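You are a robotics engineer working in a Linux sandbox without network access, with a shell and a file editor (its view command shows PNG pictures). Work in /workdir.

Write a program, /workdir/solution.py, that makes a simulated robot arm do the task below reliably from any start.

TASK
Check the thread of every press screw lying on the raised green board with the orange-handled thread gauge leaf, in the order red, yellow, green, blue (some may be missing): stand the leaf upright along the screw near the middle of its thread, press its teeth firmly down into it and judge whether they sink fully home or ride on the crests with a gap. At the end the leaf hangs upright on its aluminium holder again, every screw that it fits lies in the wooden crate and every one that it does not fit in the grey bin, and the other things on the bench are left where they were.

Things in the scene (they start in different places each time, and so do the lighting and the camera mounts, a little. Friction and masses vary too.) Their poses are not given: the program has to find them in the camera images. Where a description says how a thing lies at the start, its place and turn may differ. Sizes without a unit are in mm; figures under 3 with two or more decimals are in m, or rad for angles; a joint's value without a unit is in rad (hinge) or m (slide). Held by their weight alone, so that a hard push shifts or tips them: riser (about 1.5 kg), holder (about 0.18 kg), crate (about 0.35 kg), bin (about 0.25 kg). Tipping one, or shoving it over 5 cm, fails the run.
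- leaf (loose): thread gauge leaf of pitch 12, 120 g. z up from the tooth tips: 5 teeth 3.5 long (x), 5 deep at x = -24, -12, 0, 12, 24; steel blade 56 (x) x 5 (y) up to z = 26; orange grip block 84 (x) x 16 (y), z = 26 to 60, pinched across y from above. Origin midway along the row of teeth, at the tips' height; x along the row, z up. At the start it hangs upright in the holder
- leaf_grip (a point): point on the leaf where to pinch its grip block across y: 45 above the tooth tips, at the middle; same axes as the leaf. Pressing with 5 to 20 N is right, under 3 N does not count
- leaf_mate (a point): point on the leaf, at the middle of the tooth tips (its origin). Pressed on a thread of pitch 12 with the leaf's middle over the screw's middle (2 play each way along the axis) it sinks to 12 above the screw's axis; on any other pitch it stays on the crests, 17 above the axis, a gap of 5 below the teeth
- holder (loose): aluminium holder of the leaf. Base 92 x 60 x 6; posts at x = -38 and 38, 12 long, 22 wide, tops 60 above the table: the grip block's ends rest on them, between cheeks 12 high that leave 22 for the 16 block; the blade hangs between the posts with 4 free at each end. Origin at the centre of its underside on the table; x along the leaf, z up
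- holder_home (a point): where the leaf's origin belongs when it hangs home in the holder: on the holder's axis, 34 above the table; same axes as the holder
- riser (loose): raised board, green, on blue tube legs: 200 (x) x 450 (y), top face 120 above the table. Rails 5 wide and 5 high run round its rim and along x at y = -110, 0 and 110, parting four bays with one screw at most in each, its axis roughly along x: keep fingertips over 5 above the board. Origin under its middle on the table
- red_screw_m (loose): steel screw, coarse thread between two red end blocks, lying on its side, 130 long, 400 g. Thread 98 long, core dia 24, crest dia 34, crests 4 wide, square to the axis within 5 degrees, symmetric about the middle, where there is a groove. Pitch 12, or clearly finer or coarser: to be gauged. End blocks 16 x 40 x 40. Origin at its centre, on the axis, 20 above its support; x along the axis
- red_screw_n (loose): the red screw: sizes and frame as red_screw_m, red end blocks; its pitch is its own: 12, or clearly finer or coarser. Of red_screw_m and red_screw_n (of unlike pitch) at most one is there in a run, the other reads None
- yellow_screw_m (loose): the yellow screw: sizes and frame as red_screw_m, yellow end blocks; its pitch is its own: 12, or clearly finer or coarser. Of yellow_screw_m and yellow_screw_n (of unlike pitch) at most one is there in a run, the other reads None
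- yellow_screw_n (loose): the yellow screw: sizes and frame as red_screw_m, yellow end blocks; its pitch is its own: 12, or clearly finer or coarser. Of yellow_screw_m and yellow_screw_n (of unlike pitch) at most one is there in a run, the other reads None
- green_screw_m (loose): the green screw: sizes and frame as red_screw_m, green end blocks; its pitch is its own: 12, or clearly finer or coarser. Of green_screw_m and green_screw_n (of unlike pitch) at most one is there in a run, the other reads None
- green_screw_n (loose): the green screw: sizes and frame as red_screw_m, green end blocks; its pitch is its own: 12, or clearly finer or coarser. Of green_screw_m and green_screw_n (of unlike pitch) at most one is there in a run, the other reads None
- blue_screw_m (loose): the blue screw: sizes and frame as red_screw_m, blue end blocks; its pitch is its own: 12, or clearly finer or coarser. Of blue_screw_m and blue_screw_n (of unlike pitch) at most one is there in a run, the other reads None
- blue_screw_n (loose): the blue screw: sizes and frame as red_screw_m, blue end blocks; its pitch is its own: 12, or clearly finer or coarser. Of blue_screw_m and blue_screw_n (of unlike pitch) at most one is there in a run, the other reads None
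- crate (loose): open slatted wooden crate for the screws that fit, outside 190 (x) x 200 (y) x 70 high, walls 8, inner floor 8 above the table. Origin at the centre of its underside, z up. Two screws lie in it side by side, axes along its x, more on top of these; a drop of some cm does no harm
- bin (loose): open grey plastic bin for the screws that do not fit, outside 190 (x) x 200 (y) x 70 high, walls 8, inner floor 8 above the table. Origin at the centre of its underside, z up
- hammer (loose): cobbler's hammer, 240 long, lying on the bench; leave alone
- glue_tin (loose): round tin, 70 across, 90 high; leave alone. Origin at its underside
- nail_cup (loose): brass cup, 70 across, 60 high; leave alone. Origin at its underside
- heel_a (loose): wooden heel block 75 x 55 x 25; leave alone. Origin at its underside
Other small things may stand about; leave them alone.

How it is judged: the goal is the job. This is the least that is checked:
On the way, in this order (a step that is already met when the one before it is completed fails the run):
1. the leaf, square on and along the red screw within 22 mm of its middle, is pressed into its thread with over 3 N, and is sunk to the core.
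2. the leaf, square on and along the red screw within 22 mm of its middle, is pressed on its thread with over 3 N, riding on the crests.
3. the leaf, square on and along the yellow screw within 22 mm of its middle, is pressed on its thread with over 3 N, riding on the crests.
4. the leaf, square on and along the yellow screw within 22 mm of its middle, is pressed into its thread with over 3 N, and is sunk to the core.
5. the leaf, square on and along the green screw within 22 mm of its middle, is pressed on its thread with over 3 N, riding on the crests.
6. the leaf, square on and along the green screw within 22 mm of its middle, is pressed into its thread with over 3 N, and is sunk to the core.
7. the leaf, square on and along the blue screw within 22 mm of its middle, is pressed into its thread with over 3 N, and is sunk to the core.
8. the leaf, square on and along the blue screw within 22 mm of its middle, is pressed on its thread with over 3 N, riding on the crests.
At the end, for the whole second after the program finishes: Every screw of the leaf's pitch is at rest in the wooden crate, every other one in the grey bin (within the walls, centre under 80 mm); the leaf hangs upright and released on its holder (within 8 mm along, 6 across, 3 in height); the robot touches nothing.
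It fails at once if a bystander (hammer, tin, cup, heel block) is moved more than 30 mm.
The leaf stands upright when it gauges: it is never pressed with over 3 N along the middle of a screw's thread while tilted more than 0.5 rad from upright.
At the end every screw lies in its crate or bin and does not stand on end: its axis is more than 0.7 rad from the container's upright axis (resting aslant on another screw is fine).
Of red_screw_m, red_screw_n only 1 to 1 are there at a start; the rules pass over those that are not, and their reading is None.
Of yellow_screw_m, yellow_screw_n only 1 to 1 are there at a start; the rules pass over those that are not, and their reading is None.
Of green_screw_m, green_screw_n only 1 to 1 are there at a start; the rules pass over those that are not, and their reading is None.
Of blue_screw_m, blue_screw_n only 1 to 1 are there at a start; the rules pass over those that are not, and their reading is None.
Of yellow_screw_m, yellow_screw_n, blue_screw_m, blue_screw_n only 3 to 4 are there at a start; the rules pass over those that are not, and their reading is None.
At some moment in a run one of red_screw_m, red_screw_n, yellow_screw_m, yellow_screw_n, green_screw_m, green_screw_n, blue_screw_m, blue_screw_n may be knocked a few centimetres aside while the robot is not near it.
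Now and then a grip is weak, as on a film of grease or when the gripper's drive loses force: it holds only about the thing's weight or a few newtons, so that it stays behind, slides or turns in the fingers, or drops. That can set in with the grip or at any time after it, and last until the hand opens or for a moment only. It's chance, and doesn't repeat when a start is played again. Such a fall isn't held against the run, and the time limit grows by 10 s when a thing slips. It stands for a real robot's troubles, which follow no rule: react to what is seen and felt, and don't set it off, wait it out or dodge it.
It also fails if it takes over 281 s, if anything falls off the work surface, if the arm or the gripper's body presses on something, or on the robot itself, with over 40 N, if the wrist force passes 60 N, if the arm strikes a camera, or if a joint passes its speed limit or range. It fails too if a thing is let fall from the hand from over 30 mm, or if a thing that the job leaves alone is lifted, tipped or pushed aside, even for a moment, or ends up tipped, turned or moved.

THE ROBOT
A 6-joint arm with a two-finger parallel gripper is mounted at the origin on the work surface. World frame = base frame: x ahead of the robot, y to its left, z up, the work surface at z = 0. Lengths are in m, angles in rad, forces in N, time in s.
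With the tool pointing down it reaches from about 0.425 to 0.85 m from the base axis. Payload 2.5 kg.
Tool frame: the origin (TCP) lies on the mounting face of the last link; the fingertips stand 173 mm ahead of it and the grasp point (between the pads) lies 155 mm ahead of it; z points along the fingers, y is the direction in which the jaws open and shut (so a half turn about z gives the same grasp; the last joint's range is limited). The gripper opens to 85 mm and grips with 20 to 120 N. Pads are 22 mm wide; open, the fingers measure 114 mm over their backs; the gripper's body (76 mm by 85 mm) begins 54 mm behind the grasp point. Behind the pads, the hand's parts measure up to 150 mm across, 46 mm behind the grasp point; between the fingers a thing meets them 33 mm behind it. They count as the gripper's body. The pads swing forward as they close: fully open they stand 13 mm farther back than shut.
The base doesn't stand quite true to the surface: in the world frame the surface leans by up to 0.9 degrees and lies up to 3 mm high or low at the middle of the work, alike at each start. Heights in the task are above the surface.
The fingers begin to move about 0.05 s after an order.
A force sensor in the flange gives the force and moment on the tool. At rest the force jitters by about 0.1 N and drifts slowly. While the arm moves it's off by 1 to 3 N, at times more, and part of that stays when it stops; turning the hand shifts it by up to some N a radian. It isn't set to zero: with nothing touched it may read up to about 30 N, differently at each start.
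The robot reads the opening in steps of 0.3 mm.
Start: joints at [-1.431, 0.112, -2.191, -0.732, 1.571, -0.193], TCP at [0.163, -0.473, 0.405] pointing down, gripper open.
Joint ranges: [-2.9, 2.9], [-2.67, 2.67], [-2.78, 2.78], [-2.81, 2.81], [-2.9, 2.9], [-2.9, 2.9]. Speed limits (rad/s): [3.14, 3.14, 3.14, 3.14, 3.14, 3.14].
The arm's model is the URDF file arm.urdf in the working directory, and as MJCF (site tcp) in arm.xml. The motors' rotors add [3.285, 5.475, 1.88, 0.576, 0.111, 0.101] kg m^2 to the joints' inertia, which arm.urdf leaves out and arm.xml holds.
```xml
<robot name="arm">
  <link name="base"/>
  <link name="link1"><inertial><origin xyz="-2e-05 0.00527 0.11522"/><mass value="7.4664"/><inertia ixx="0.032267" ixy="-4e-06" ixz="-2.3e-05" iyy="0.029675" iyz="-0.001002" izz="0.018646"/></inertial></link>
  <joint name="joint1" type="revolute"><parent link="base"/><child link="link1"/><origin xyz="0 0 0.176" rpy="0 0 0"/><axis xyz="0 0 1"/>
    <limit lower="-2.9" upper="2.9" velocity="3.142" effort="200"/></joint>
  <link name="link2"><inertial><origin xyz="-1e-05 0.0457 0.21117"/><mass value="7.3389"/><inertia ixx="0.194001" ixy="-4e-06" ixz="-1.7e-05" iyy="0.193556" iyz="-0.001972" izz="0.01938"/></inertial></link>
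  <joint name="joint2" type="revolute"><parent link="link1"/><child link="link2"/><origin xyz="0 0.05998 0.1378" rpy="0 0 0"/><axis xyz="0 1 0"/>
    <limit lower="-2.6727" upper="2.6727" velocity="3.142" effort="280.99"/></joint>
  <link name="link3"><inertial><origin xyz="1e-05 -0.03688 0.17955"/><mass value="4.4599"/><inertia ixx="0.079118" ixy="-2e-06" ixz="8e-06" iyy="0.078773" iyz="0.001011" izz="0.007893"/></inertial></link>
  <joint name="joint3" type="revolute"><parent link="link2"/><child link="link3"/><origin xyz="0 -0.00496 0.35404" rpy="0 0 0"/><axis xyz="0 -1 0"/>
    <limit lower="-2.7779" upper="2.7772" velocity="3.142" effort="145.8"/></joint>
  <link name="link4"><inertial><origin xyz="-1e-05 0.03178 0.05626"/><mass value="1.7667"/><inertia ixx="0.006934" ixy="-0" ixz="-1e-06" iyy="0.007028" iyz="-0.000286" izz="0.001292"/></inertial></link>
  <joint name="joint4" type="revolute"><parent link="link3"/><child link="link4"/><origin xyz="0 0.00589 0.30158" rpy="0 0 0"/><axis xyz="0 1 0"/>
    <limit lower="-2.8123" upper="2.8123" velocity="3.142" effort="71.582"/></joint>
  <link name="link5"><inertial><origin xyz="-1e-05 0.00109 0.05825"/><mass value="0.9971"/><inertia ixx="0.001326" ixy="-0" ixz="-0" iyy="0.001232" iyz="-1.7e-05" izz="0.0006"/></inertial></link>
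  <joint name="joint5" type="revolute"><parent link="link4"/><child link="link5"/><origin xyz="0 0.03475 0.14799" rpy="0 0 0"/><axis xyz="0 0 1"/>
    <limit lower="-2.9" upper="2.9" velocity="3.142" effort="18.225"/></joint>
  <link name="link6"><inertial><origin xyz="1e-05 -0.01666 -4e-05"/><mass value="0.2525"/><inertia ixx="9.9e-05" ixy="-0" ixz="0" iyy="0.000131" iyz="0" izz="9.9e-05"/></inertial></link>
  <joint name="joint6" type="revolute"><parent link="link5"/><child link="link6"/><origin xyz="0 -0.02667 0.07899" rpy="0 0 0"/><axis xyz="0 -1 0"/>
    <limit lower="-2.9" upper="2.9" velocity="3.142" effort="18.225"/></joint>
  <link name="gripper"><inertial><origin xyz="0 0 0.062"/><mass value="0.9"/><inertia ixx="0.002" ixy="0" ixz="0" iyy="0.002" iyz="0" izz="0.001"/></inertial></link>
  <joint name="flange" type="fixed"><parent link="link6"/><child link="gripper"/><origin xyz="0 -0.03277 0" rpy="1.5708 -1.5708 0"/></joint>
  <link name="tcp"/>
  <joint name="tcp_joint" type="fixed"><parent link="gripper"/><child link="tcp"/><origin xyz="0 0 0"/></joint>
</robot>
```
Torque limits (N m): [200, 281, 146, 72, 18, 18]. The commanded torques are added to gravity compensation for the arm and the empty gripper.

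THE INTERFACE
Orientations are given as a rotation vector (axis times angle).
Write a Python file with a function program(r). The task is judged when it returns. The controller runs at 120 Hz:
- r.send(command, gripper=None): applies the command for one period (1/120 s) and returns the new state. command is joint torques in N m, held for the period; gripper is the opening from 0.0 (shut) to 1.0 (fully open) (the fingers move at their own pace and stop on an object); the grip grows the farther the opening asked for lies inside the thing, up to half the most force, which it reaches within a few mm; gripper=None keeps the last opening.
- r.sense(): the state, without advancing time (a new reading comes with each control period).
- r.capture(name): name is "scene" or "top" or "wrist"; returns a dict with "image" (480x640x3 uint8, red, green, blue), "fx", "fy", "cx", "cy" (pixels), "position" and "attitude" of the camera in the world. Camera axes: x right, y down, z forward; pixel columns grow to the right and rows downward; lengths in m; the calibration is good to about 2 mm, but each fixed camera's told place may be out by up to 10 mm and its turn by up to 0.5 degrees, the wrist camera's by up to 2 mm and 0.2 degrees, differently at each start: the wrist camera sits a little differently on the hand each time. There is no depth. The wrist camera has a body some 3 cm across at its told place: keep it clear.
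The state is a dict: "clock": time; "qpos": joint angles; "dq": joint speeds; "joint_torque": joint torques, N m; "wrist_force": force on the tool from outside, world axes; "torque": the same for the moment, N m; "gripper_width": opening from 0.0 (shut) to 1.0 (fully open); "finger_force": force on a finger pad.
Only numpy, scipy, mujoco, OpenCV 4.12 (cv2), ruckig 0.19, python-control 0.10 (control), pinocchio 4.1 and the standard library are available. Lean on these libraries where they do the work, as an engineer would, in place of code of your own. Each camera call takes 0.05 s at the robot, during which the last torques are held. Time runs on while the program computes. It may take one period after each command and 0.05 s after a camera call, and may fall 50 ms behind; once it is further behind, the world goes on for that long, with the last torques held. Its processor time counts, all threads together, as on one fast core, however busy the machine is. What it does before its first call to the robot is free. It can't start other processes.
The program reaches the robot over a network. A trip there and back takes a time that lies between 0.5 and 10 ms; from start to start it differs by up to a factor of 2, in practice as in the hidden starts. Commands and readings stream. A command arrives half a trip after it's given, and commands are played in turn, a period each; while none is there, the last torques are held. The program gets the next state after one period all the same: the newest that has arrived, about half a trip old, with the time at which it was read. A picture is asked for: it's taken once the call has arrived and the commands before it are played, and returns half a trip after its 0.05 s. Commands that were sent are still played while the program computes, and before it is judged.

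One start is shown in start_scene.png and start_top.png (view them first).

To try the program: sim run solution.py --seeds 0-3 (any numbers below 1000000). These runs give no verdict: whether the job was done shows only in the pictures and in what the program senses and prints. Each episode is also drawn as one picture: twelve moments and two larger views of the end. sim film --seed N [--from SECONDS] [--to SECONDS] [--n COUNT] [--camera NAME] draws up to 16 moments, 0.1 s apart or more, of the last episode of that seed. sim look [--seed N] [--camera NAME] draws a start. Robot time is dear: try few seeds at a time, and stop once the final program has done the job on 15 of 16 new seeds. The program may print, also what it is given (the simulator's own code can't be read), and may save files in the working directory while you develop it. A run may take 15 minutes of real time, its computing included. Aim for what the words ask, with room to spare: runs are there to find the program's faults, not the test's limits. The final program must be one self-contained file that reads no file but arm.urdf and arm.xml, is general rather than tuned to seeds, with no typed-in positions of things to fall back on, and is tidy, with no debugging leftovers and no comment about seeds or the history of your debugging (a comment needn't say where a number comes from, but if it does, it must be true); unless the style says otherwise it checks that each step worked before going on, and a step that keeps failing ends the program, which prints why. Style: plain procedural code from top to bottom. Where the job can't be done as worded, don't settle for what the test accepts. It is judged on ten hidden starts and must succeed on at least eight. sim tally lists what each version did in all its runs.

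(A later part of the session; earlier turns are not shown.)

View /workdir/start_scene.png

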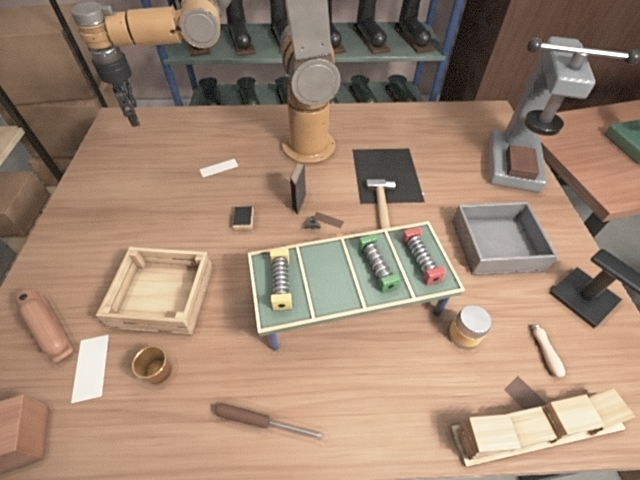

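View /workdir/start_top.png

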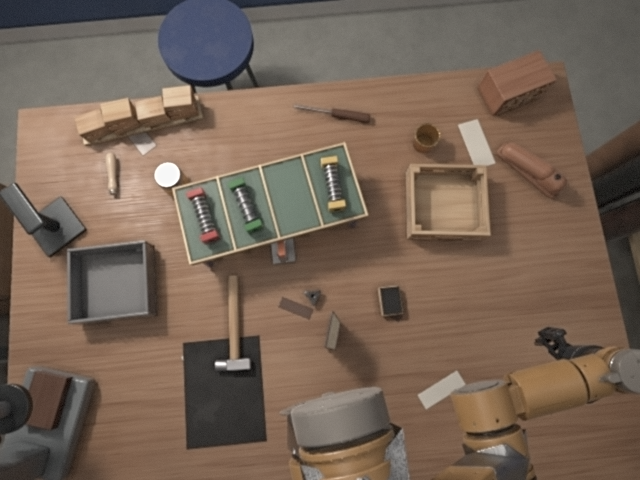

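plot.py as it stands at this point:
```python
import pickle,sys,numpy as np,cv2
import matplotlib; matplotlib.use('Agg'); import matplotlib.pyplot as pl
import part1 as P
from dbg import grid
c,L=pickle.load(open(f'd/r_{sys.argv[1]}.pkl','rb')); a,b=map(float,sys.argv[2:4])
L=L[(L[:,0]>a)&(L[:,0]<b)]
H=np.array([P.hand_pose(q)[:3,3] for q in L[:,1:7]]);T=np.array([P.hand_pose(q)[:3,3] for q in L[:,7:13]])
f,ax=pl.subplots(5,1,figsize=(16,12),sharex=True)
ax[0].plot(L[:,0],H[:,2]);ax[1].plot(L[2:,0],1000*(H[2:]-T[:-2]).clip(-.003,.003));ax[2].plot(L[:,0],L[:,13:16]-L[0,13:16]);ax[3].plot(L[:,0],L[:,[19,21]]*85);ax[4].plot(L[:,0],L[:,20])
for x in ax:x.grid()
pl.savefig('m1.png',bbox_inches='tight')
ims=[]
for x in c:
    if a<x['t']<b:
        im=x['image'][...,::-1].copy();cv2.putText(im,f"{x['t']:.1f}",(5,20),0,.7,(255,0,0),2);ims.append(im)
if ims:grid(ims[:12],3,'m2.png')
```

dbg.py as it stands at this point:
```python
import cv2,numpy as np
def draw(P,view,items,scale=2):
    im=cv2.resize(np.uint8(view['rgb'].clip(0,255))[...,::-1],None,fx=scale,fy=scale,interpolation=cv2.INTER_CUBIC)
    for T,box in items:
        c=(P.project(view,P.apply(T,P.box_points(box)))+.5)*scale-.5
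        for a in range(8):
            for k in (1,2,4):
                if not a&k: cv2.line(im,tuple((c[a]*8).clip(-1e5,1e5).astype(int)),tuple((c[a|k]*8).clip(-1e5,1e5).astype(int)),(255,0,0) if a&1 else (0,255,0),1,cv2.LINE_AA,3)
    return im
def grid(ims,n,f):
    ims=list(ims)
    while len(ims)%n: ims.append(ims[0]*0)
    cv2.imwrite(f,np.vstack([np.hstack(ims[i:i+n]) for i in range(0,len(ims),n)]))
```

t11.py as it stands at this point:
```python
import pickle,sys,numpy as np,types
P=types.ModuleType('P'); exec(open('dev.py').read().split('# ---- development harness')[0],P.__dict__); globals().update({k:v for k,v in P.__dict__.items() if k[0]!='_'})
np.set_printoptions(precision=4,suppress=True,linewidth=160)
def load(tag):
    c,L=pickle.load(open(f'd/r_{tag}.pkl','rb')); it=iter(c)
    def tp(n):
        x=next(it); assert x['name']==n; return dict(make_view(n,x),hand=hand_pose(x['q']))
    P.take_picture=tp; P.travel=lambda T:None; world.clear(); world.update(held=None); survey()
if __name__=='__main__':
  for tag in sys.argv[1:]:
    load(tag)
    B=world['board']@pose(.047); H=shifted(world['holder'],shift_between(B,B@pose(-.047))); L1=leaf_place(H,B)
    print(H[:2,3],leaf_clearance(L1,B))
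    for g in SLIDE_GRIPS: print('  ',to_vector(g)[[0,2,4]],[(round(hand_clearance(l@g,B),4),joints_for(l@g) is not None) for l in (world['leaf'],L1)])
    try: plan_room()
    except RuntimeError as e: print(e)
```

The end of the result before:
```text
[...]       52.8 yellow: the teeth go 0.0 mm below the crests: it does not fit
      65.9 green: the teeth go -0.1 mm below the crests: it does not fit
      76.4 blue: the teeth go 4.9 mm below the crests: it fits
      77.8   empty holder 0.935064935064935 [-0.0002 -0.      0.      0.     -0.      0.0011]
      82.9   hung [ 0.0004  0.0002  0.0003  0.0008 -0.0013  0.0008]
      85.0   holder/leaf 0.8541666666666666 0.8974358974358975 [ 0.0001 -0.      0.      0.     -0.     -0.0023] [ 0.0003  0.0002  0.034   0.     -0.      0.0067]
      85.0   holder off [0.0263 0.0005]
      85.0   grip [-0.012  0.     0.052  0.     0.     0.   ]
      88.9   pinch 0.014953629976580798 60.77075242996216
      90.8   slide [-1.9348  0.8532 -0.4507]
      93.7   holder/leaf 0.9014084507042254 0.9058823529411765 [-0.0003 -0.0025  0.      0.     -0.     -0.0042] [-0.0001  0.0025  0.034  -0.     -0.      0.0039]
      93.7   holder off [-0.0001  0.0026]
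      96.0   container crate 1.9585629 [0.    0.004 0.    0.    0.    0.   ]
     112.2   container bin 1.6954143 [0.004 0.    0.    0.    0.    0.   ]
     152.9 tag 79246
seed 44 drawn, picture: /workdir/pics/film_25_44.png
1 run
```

```bash
cd /workdir; grep -E "screw green|tilted|grip 0|press" o10.txt; python3 plot.py 86571 129 136; cat > t12.py <<'E'
exec(open('t11.py').read().split("if __name__")[0])
from dbg import *
ims=[]
for tag in sys.argv[1:]:
    load(tag); c,L=pickle.load(open(f'd/r_{tag}.pkl','rb'))
    for k in (1,2):
        v=make_view(c[k]['name'],c[k]); v['told']=world['board']@inv(fit_pose(world['board'],rail_parts([v]),planar(.02,.05),(8,4,3))[0])@v['told']
        a=np.dstack([plan_view(v,v['rgb'][...,j],world['board'],MAP_HALF,MAP_CELL) for j in (2,1,0)]).astype(np.uint8); a[world['clutter']>0,2]=255
        ims.append(cv2.resize(a[::-1,::-1],None,fx=1.4,fy=1.4))
grid(ims,4,'m3.png')
E
python3 t12.py 61580 92511 54199 79246 61528 84277 >/dev/null
```

View /workdir/m1.png

View /workdir/m2.png

View /workdir/m3.png

```text
      48.3   press 0 True [ 1.4348 -0.5403 12.1005 -1.8349 -4.7864 -0.3176] [-1.4258  0.2413  9.0797]
      50.6   press 0.006 True [ 7.3528 -0.5166 16.9941 -1.739  -4.4538 -0.1151] [-0.7531 -0.593   8.1702]
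      53.3   screw green 0.36 0.93 [ 38.603  -22.5003  -0.       0.       0.      27.5738]
      58.7   screw green 1.02 0.9 [  4.7649   0.6466   0.       0.      -0.     -58.2692]
      62.5   press 0 True [ 1.4395 -0.2579 16.8907 -0.827  -4.8709  0.5373] [-0.7562 -0.6272  9.0283]
      64.8   press 0.006 True [ 7.4318 -0.2313 16.7852 -0.7912 -4.819   0.1343] [-0.9878 -0.13    8.7217]
      67.1   press -0.0015 True [-0.1858 -0.5901 16.9304 -2.1186 -4.3473 -0.0965] [-1.079  -0.1789  9.0436]
      69.2   press 0.0015 True [ 2.7256 -0.5704 16.8498 -2.114  -4.0938  0.1191] [-0.9933 -0.0335  8.509 ]
      70.8   screw green 1.06 0.95 [ 0.0173 -0.0613  0.     -0.      0.     -0.9275]
      76.5   press 0 True [ 1.2442 -0.8623 12.115  -2.934  -4.1271 -0.4498] [-1.2564  1.0342  9.4805]
      78.7   press 0.006 True [ 7.2088 -0.9122 17.0174 -3.186  -3.9236  0.0863] [-1.0708 -0.0161  9.0185]
     104.9   grip 0.03115339578454333 60.144353806972504
     118.5   grip 0.030841861826697892 60.14701634645462
     131.9   screw green 1.06 0.81 [ 0.0535  0.1069 -0.      0.     -0.     -1.221 ]
     134.8   grip 0.030841861826697892 59.71225619316101
```

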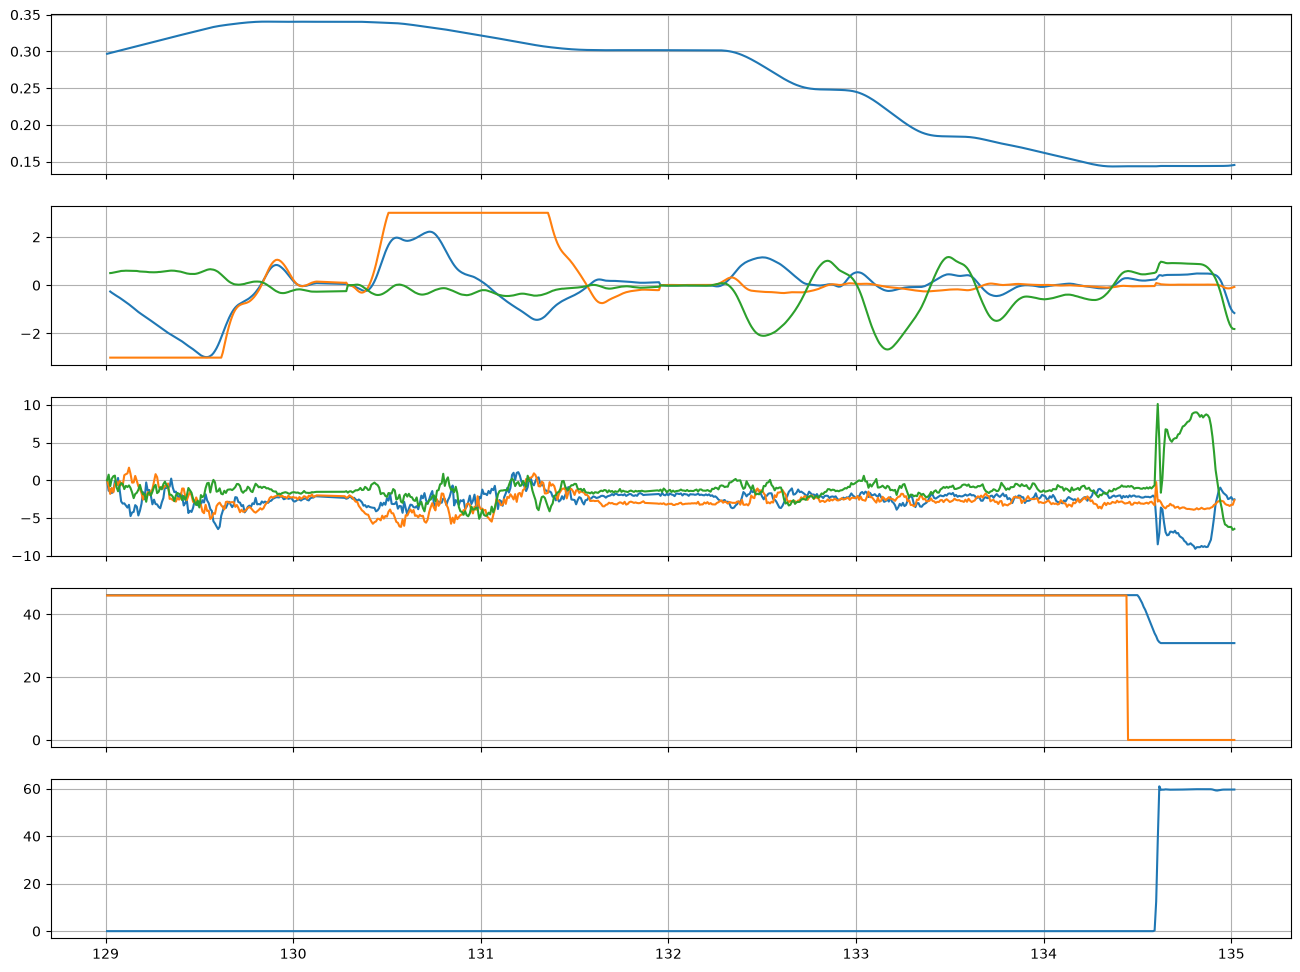

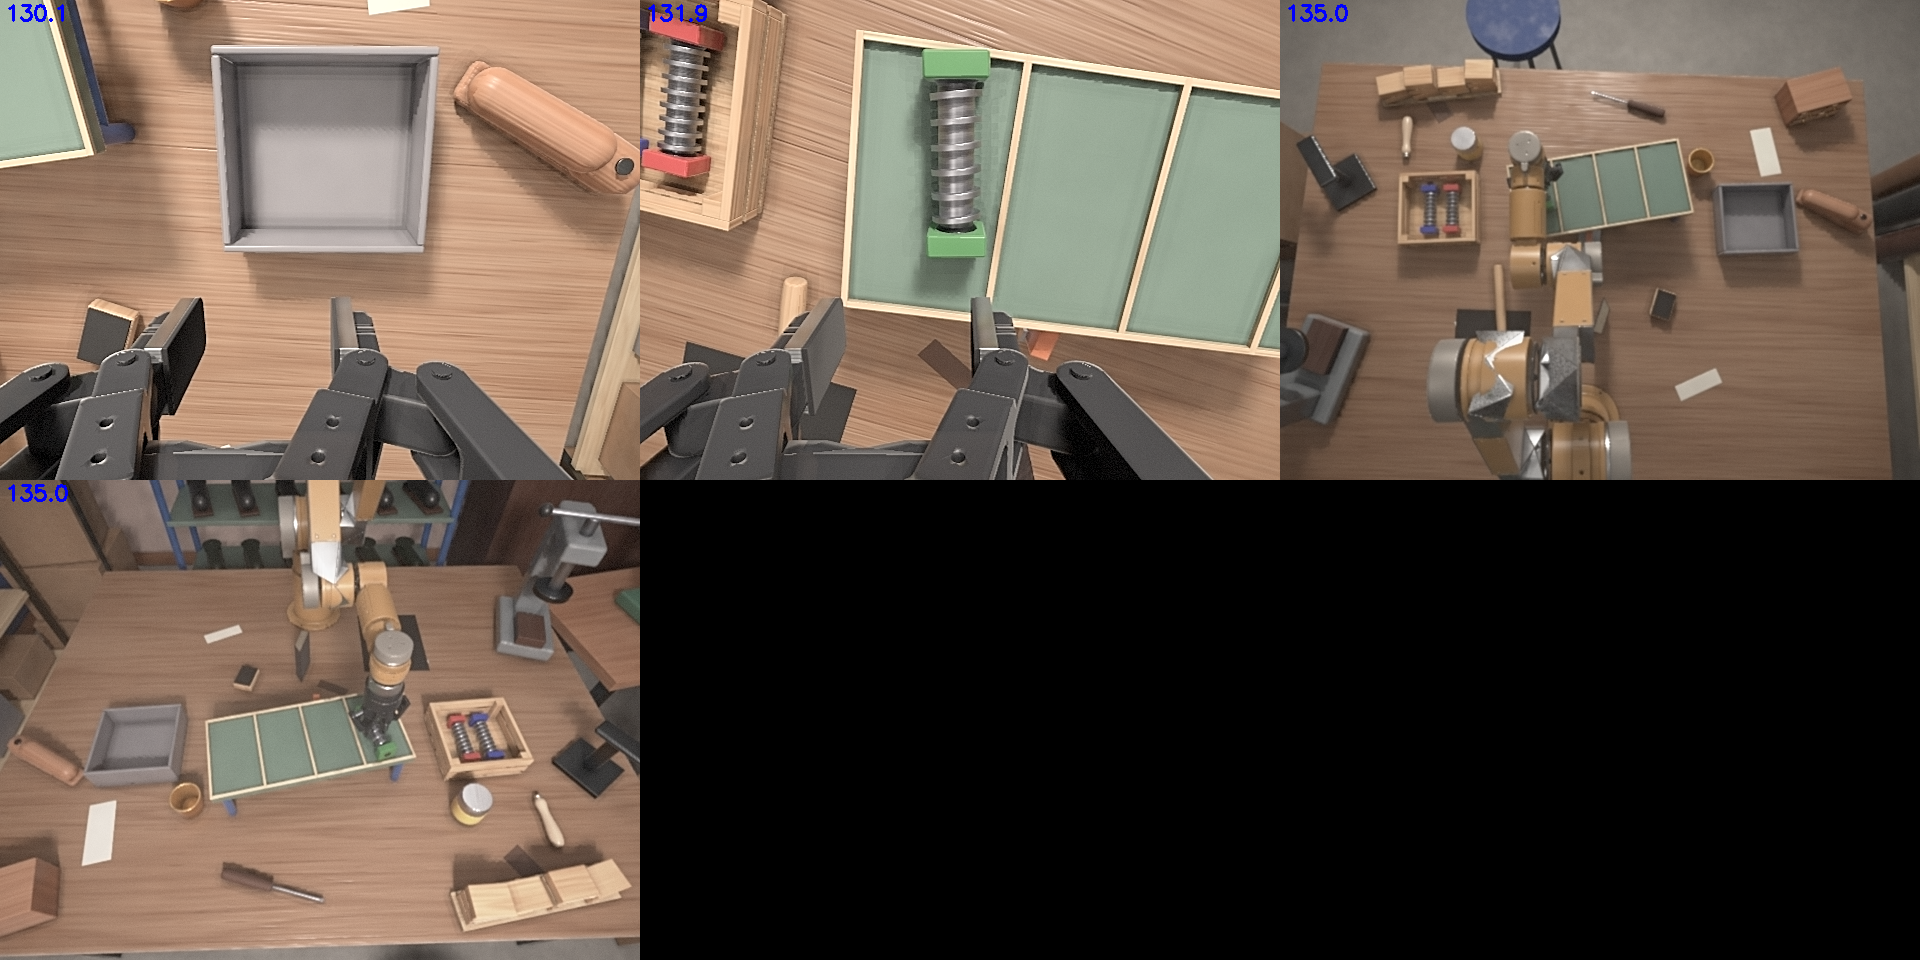

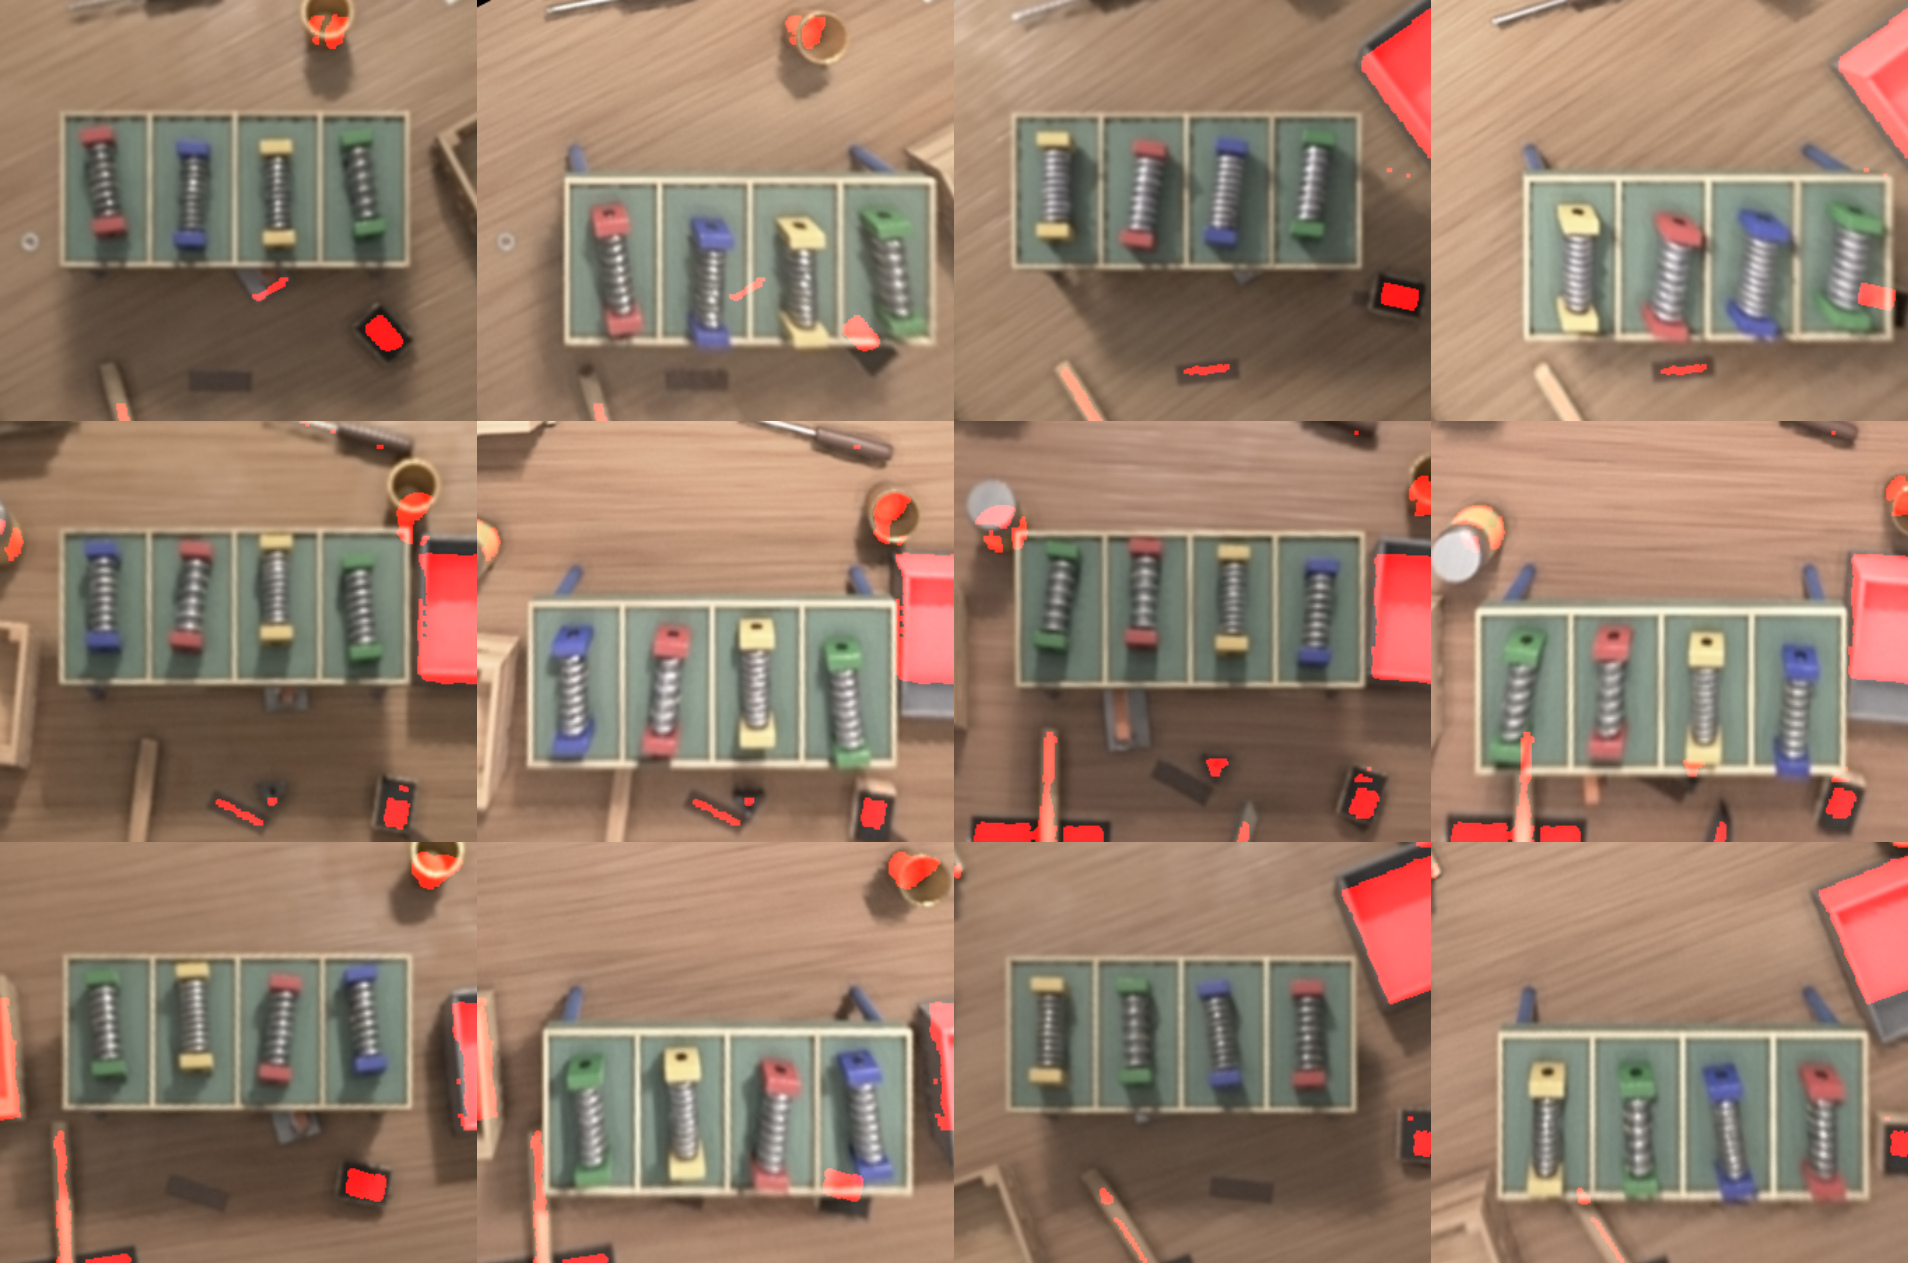

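```bash
cd /workdir; cat > t13.py <<'E'
exec(open('t11.py').read().split("if __name__")[0])
from dbg import *
ims=[]
for tag in sys.argv[1:]:
    load(tag); c,L=pickle.load(open(f'd/r_{tag}.pkl','rb')); H=world['holder']
    for k in (6,7):
        v=make_view('wrist',c[k]); cen=project(v,apply(H,[-.03,0,0]))
        if not -20<cen[1]<310: continue
        im=draw(P,v,[(H,HOLDER_BASE),(H@pose(z=.034),GRIP_BLOCK)],4)
        m=without(without(without(v,world['board'],BOARD),H,*HOLDER_POSTS),H@pose(z=.034),GRIP_BLOCK)
        for p in find_edges(m,H,HOLDER_BASE,GREY,False,3)[2]: cv2.circle(im,tuple((p*4+1.5).round().astype(int)),2,(0,0,255),-1)
        ims.append(cv2.getRectSubPix(im,(480,480),tuple(map(float,cen*4))))
grid(ims,4,'m3.png')
E
python3 t13.py 61580 92511 54199 86571 61528 84277 81876 >/dev/null
```

View /workdir/m3.png

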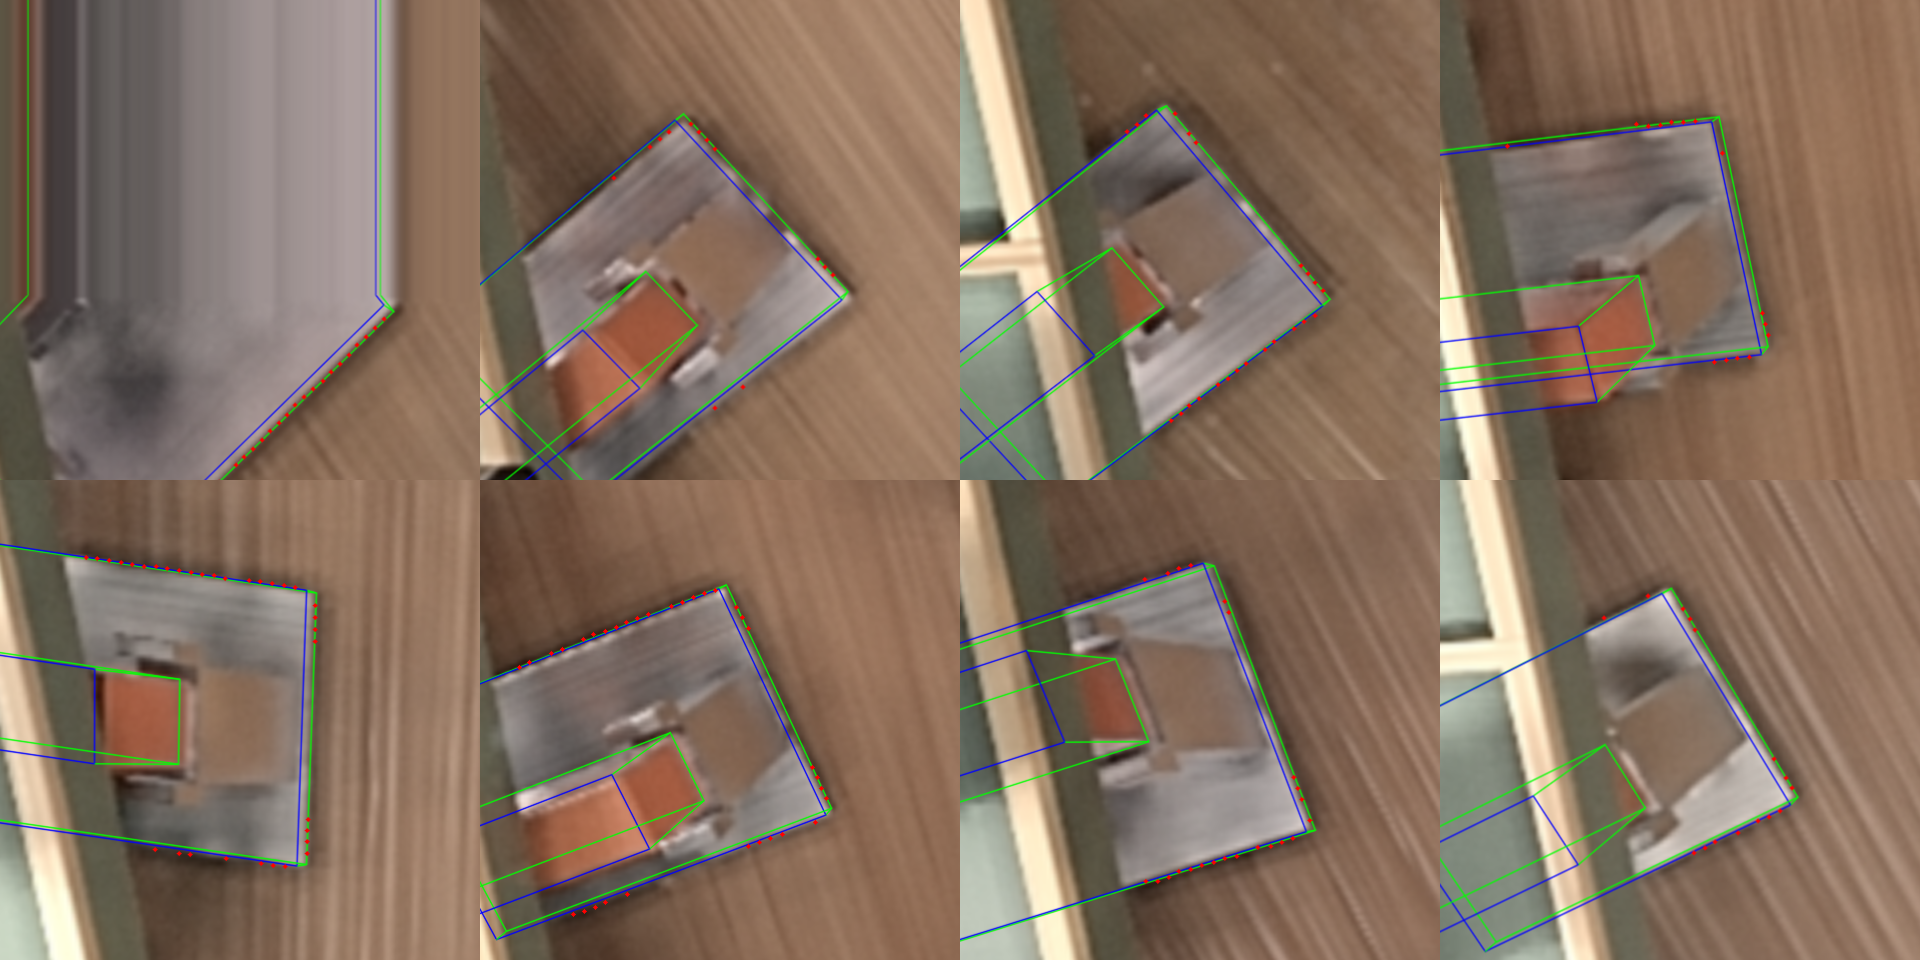

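```bash
cd /workdir; cat > t14.py <<'E'
exec(open('t11.py').read().split("if __name__")[0])
from dbg import *
ims=[]
for tag in sys.argv[1:]:
    load(tag); c,L=pickle.load(open(f'd/r_{tag}.pkl','rb')); H=world['holder']
    v=make_view('top',c[1]); v['told']=world['top_error']@v['told']; cen=project(v,apply(H,[0,0,0])); print(to_vector(world['top_error']))
    im=draw(P,v,[(H,HOLDER_BASE),(world['board'],BOARD)],6)
    ims.append(cv2.getRectSubPix(im,(600,600),tuple(map(float,cen*6))))
grid(ims,3,'m3.png')
E
python3 t14.py 61580 61528 79246
```

View /workdir/m3.png

```text
screws on the board: red, yellow, green, blue
holder 0.6212121212121212 [-0.0586 -0.0248 -0.     -0.      0.      0.5955] [-0.0004  0.0012  0.0026 -0.001  -0.0001  0.0009] [ 0.     -0.      0.004   0.0017  0.0126  0.    ]
[-0.0023  0.0033  0.0047  0.0018  0.0125  0.0052]
screws on the board: red, yellow, green, blue
holder 0.8048780487804879 [-0.0773 -0.0752 -0.     -0.     -0.      0.2894] [ 0.0004 -0.001   0.0003 -0.0005  0.0012  0.0009] [ 0.     -0.      0.0035  0.0022  0.0119 -0.    ]
[ 0.0051  0.0049  0.0097  0.0022  0.0119 -0.0047]
screws on the board: red, yellow, green, blue
holder 0.7956989247311828 [-0.1218  0.0943  0.     -0.      0.      0.1006] [ 0.0015 -0.0011  0.0022  0.0013 -0.0001  0.0002] [ 0.      0.      0.0043  0.0012  0.0131 -0.    ]
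[-0.008  -0.0005  0.0073  0.0012  0.0131  0.0005]
```

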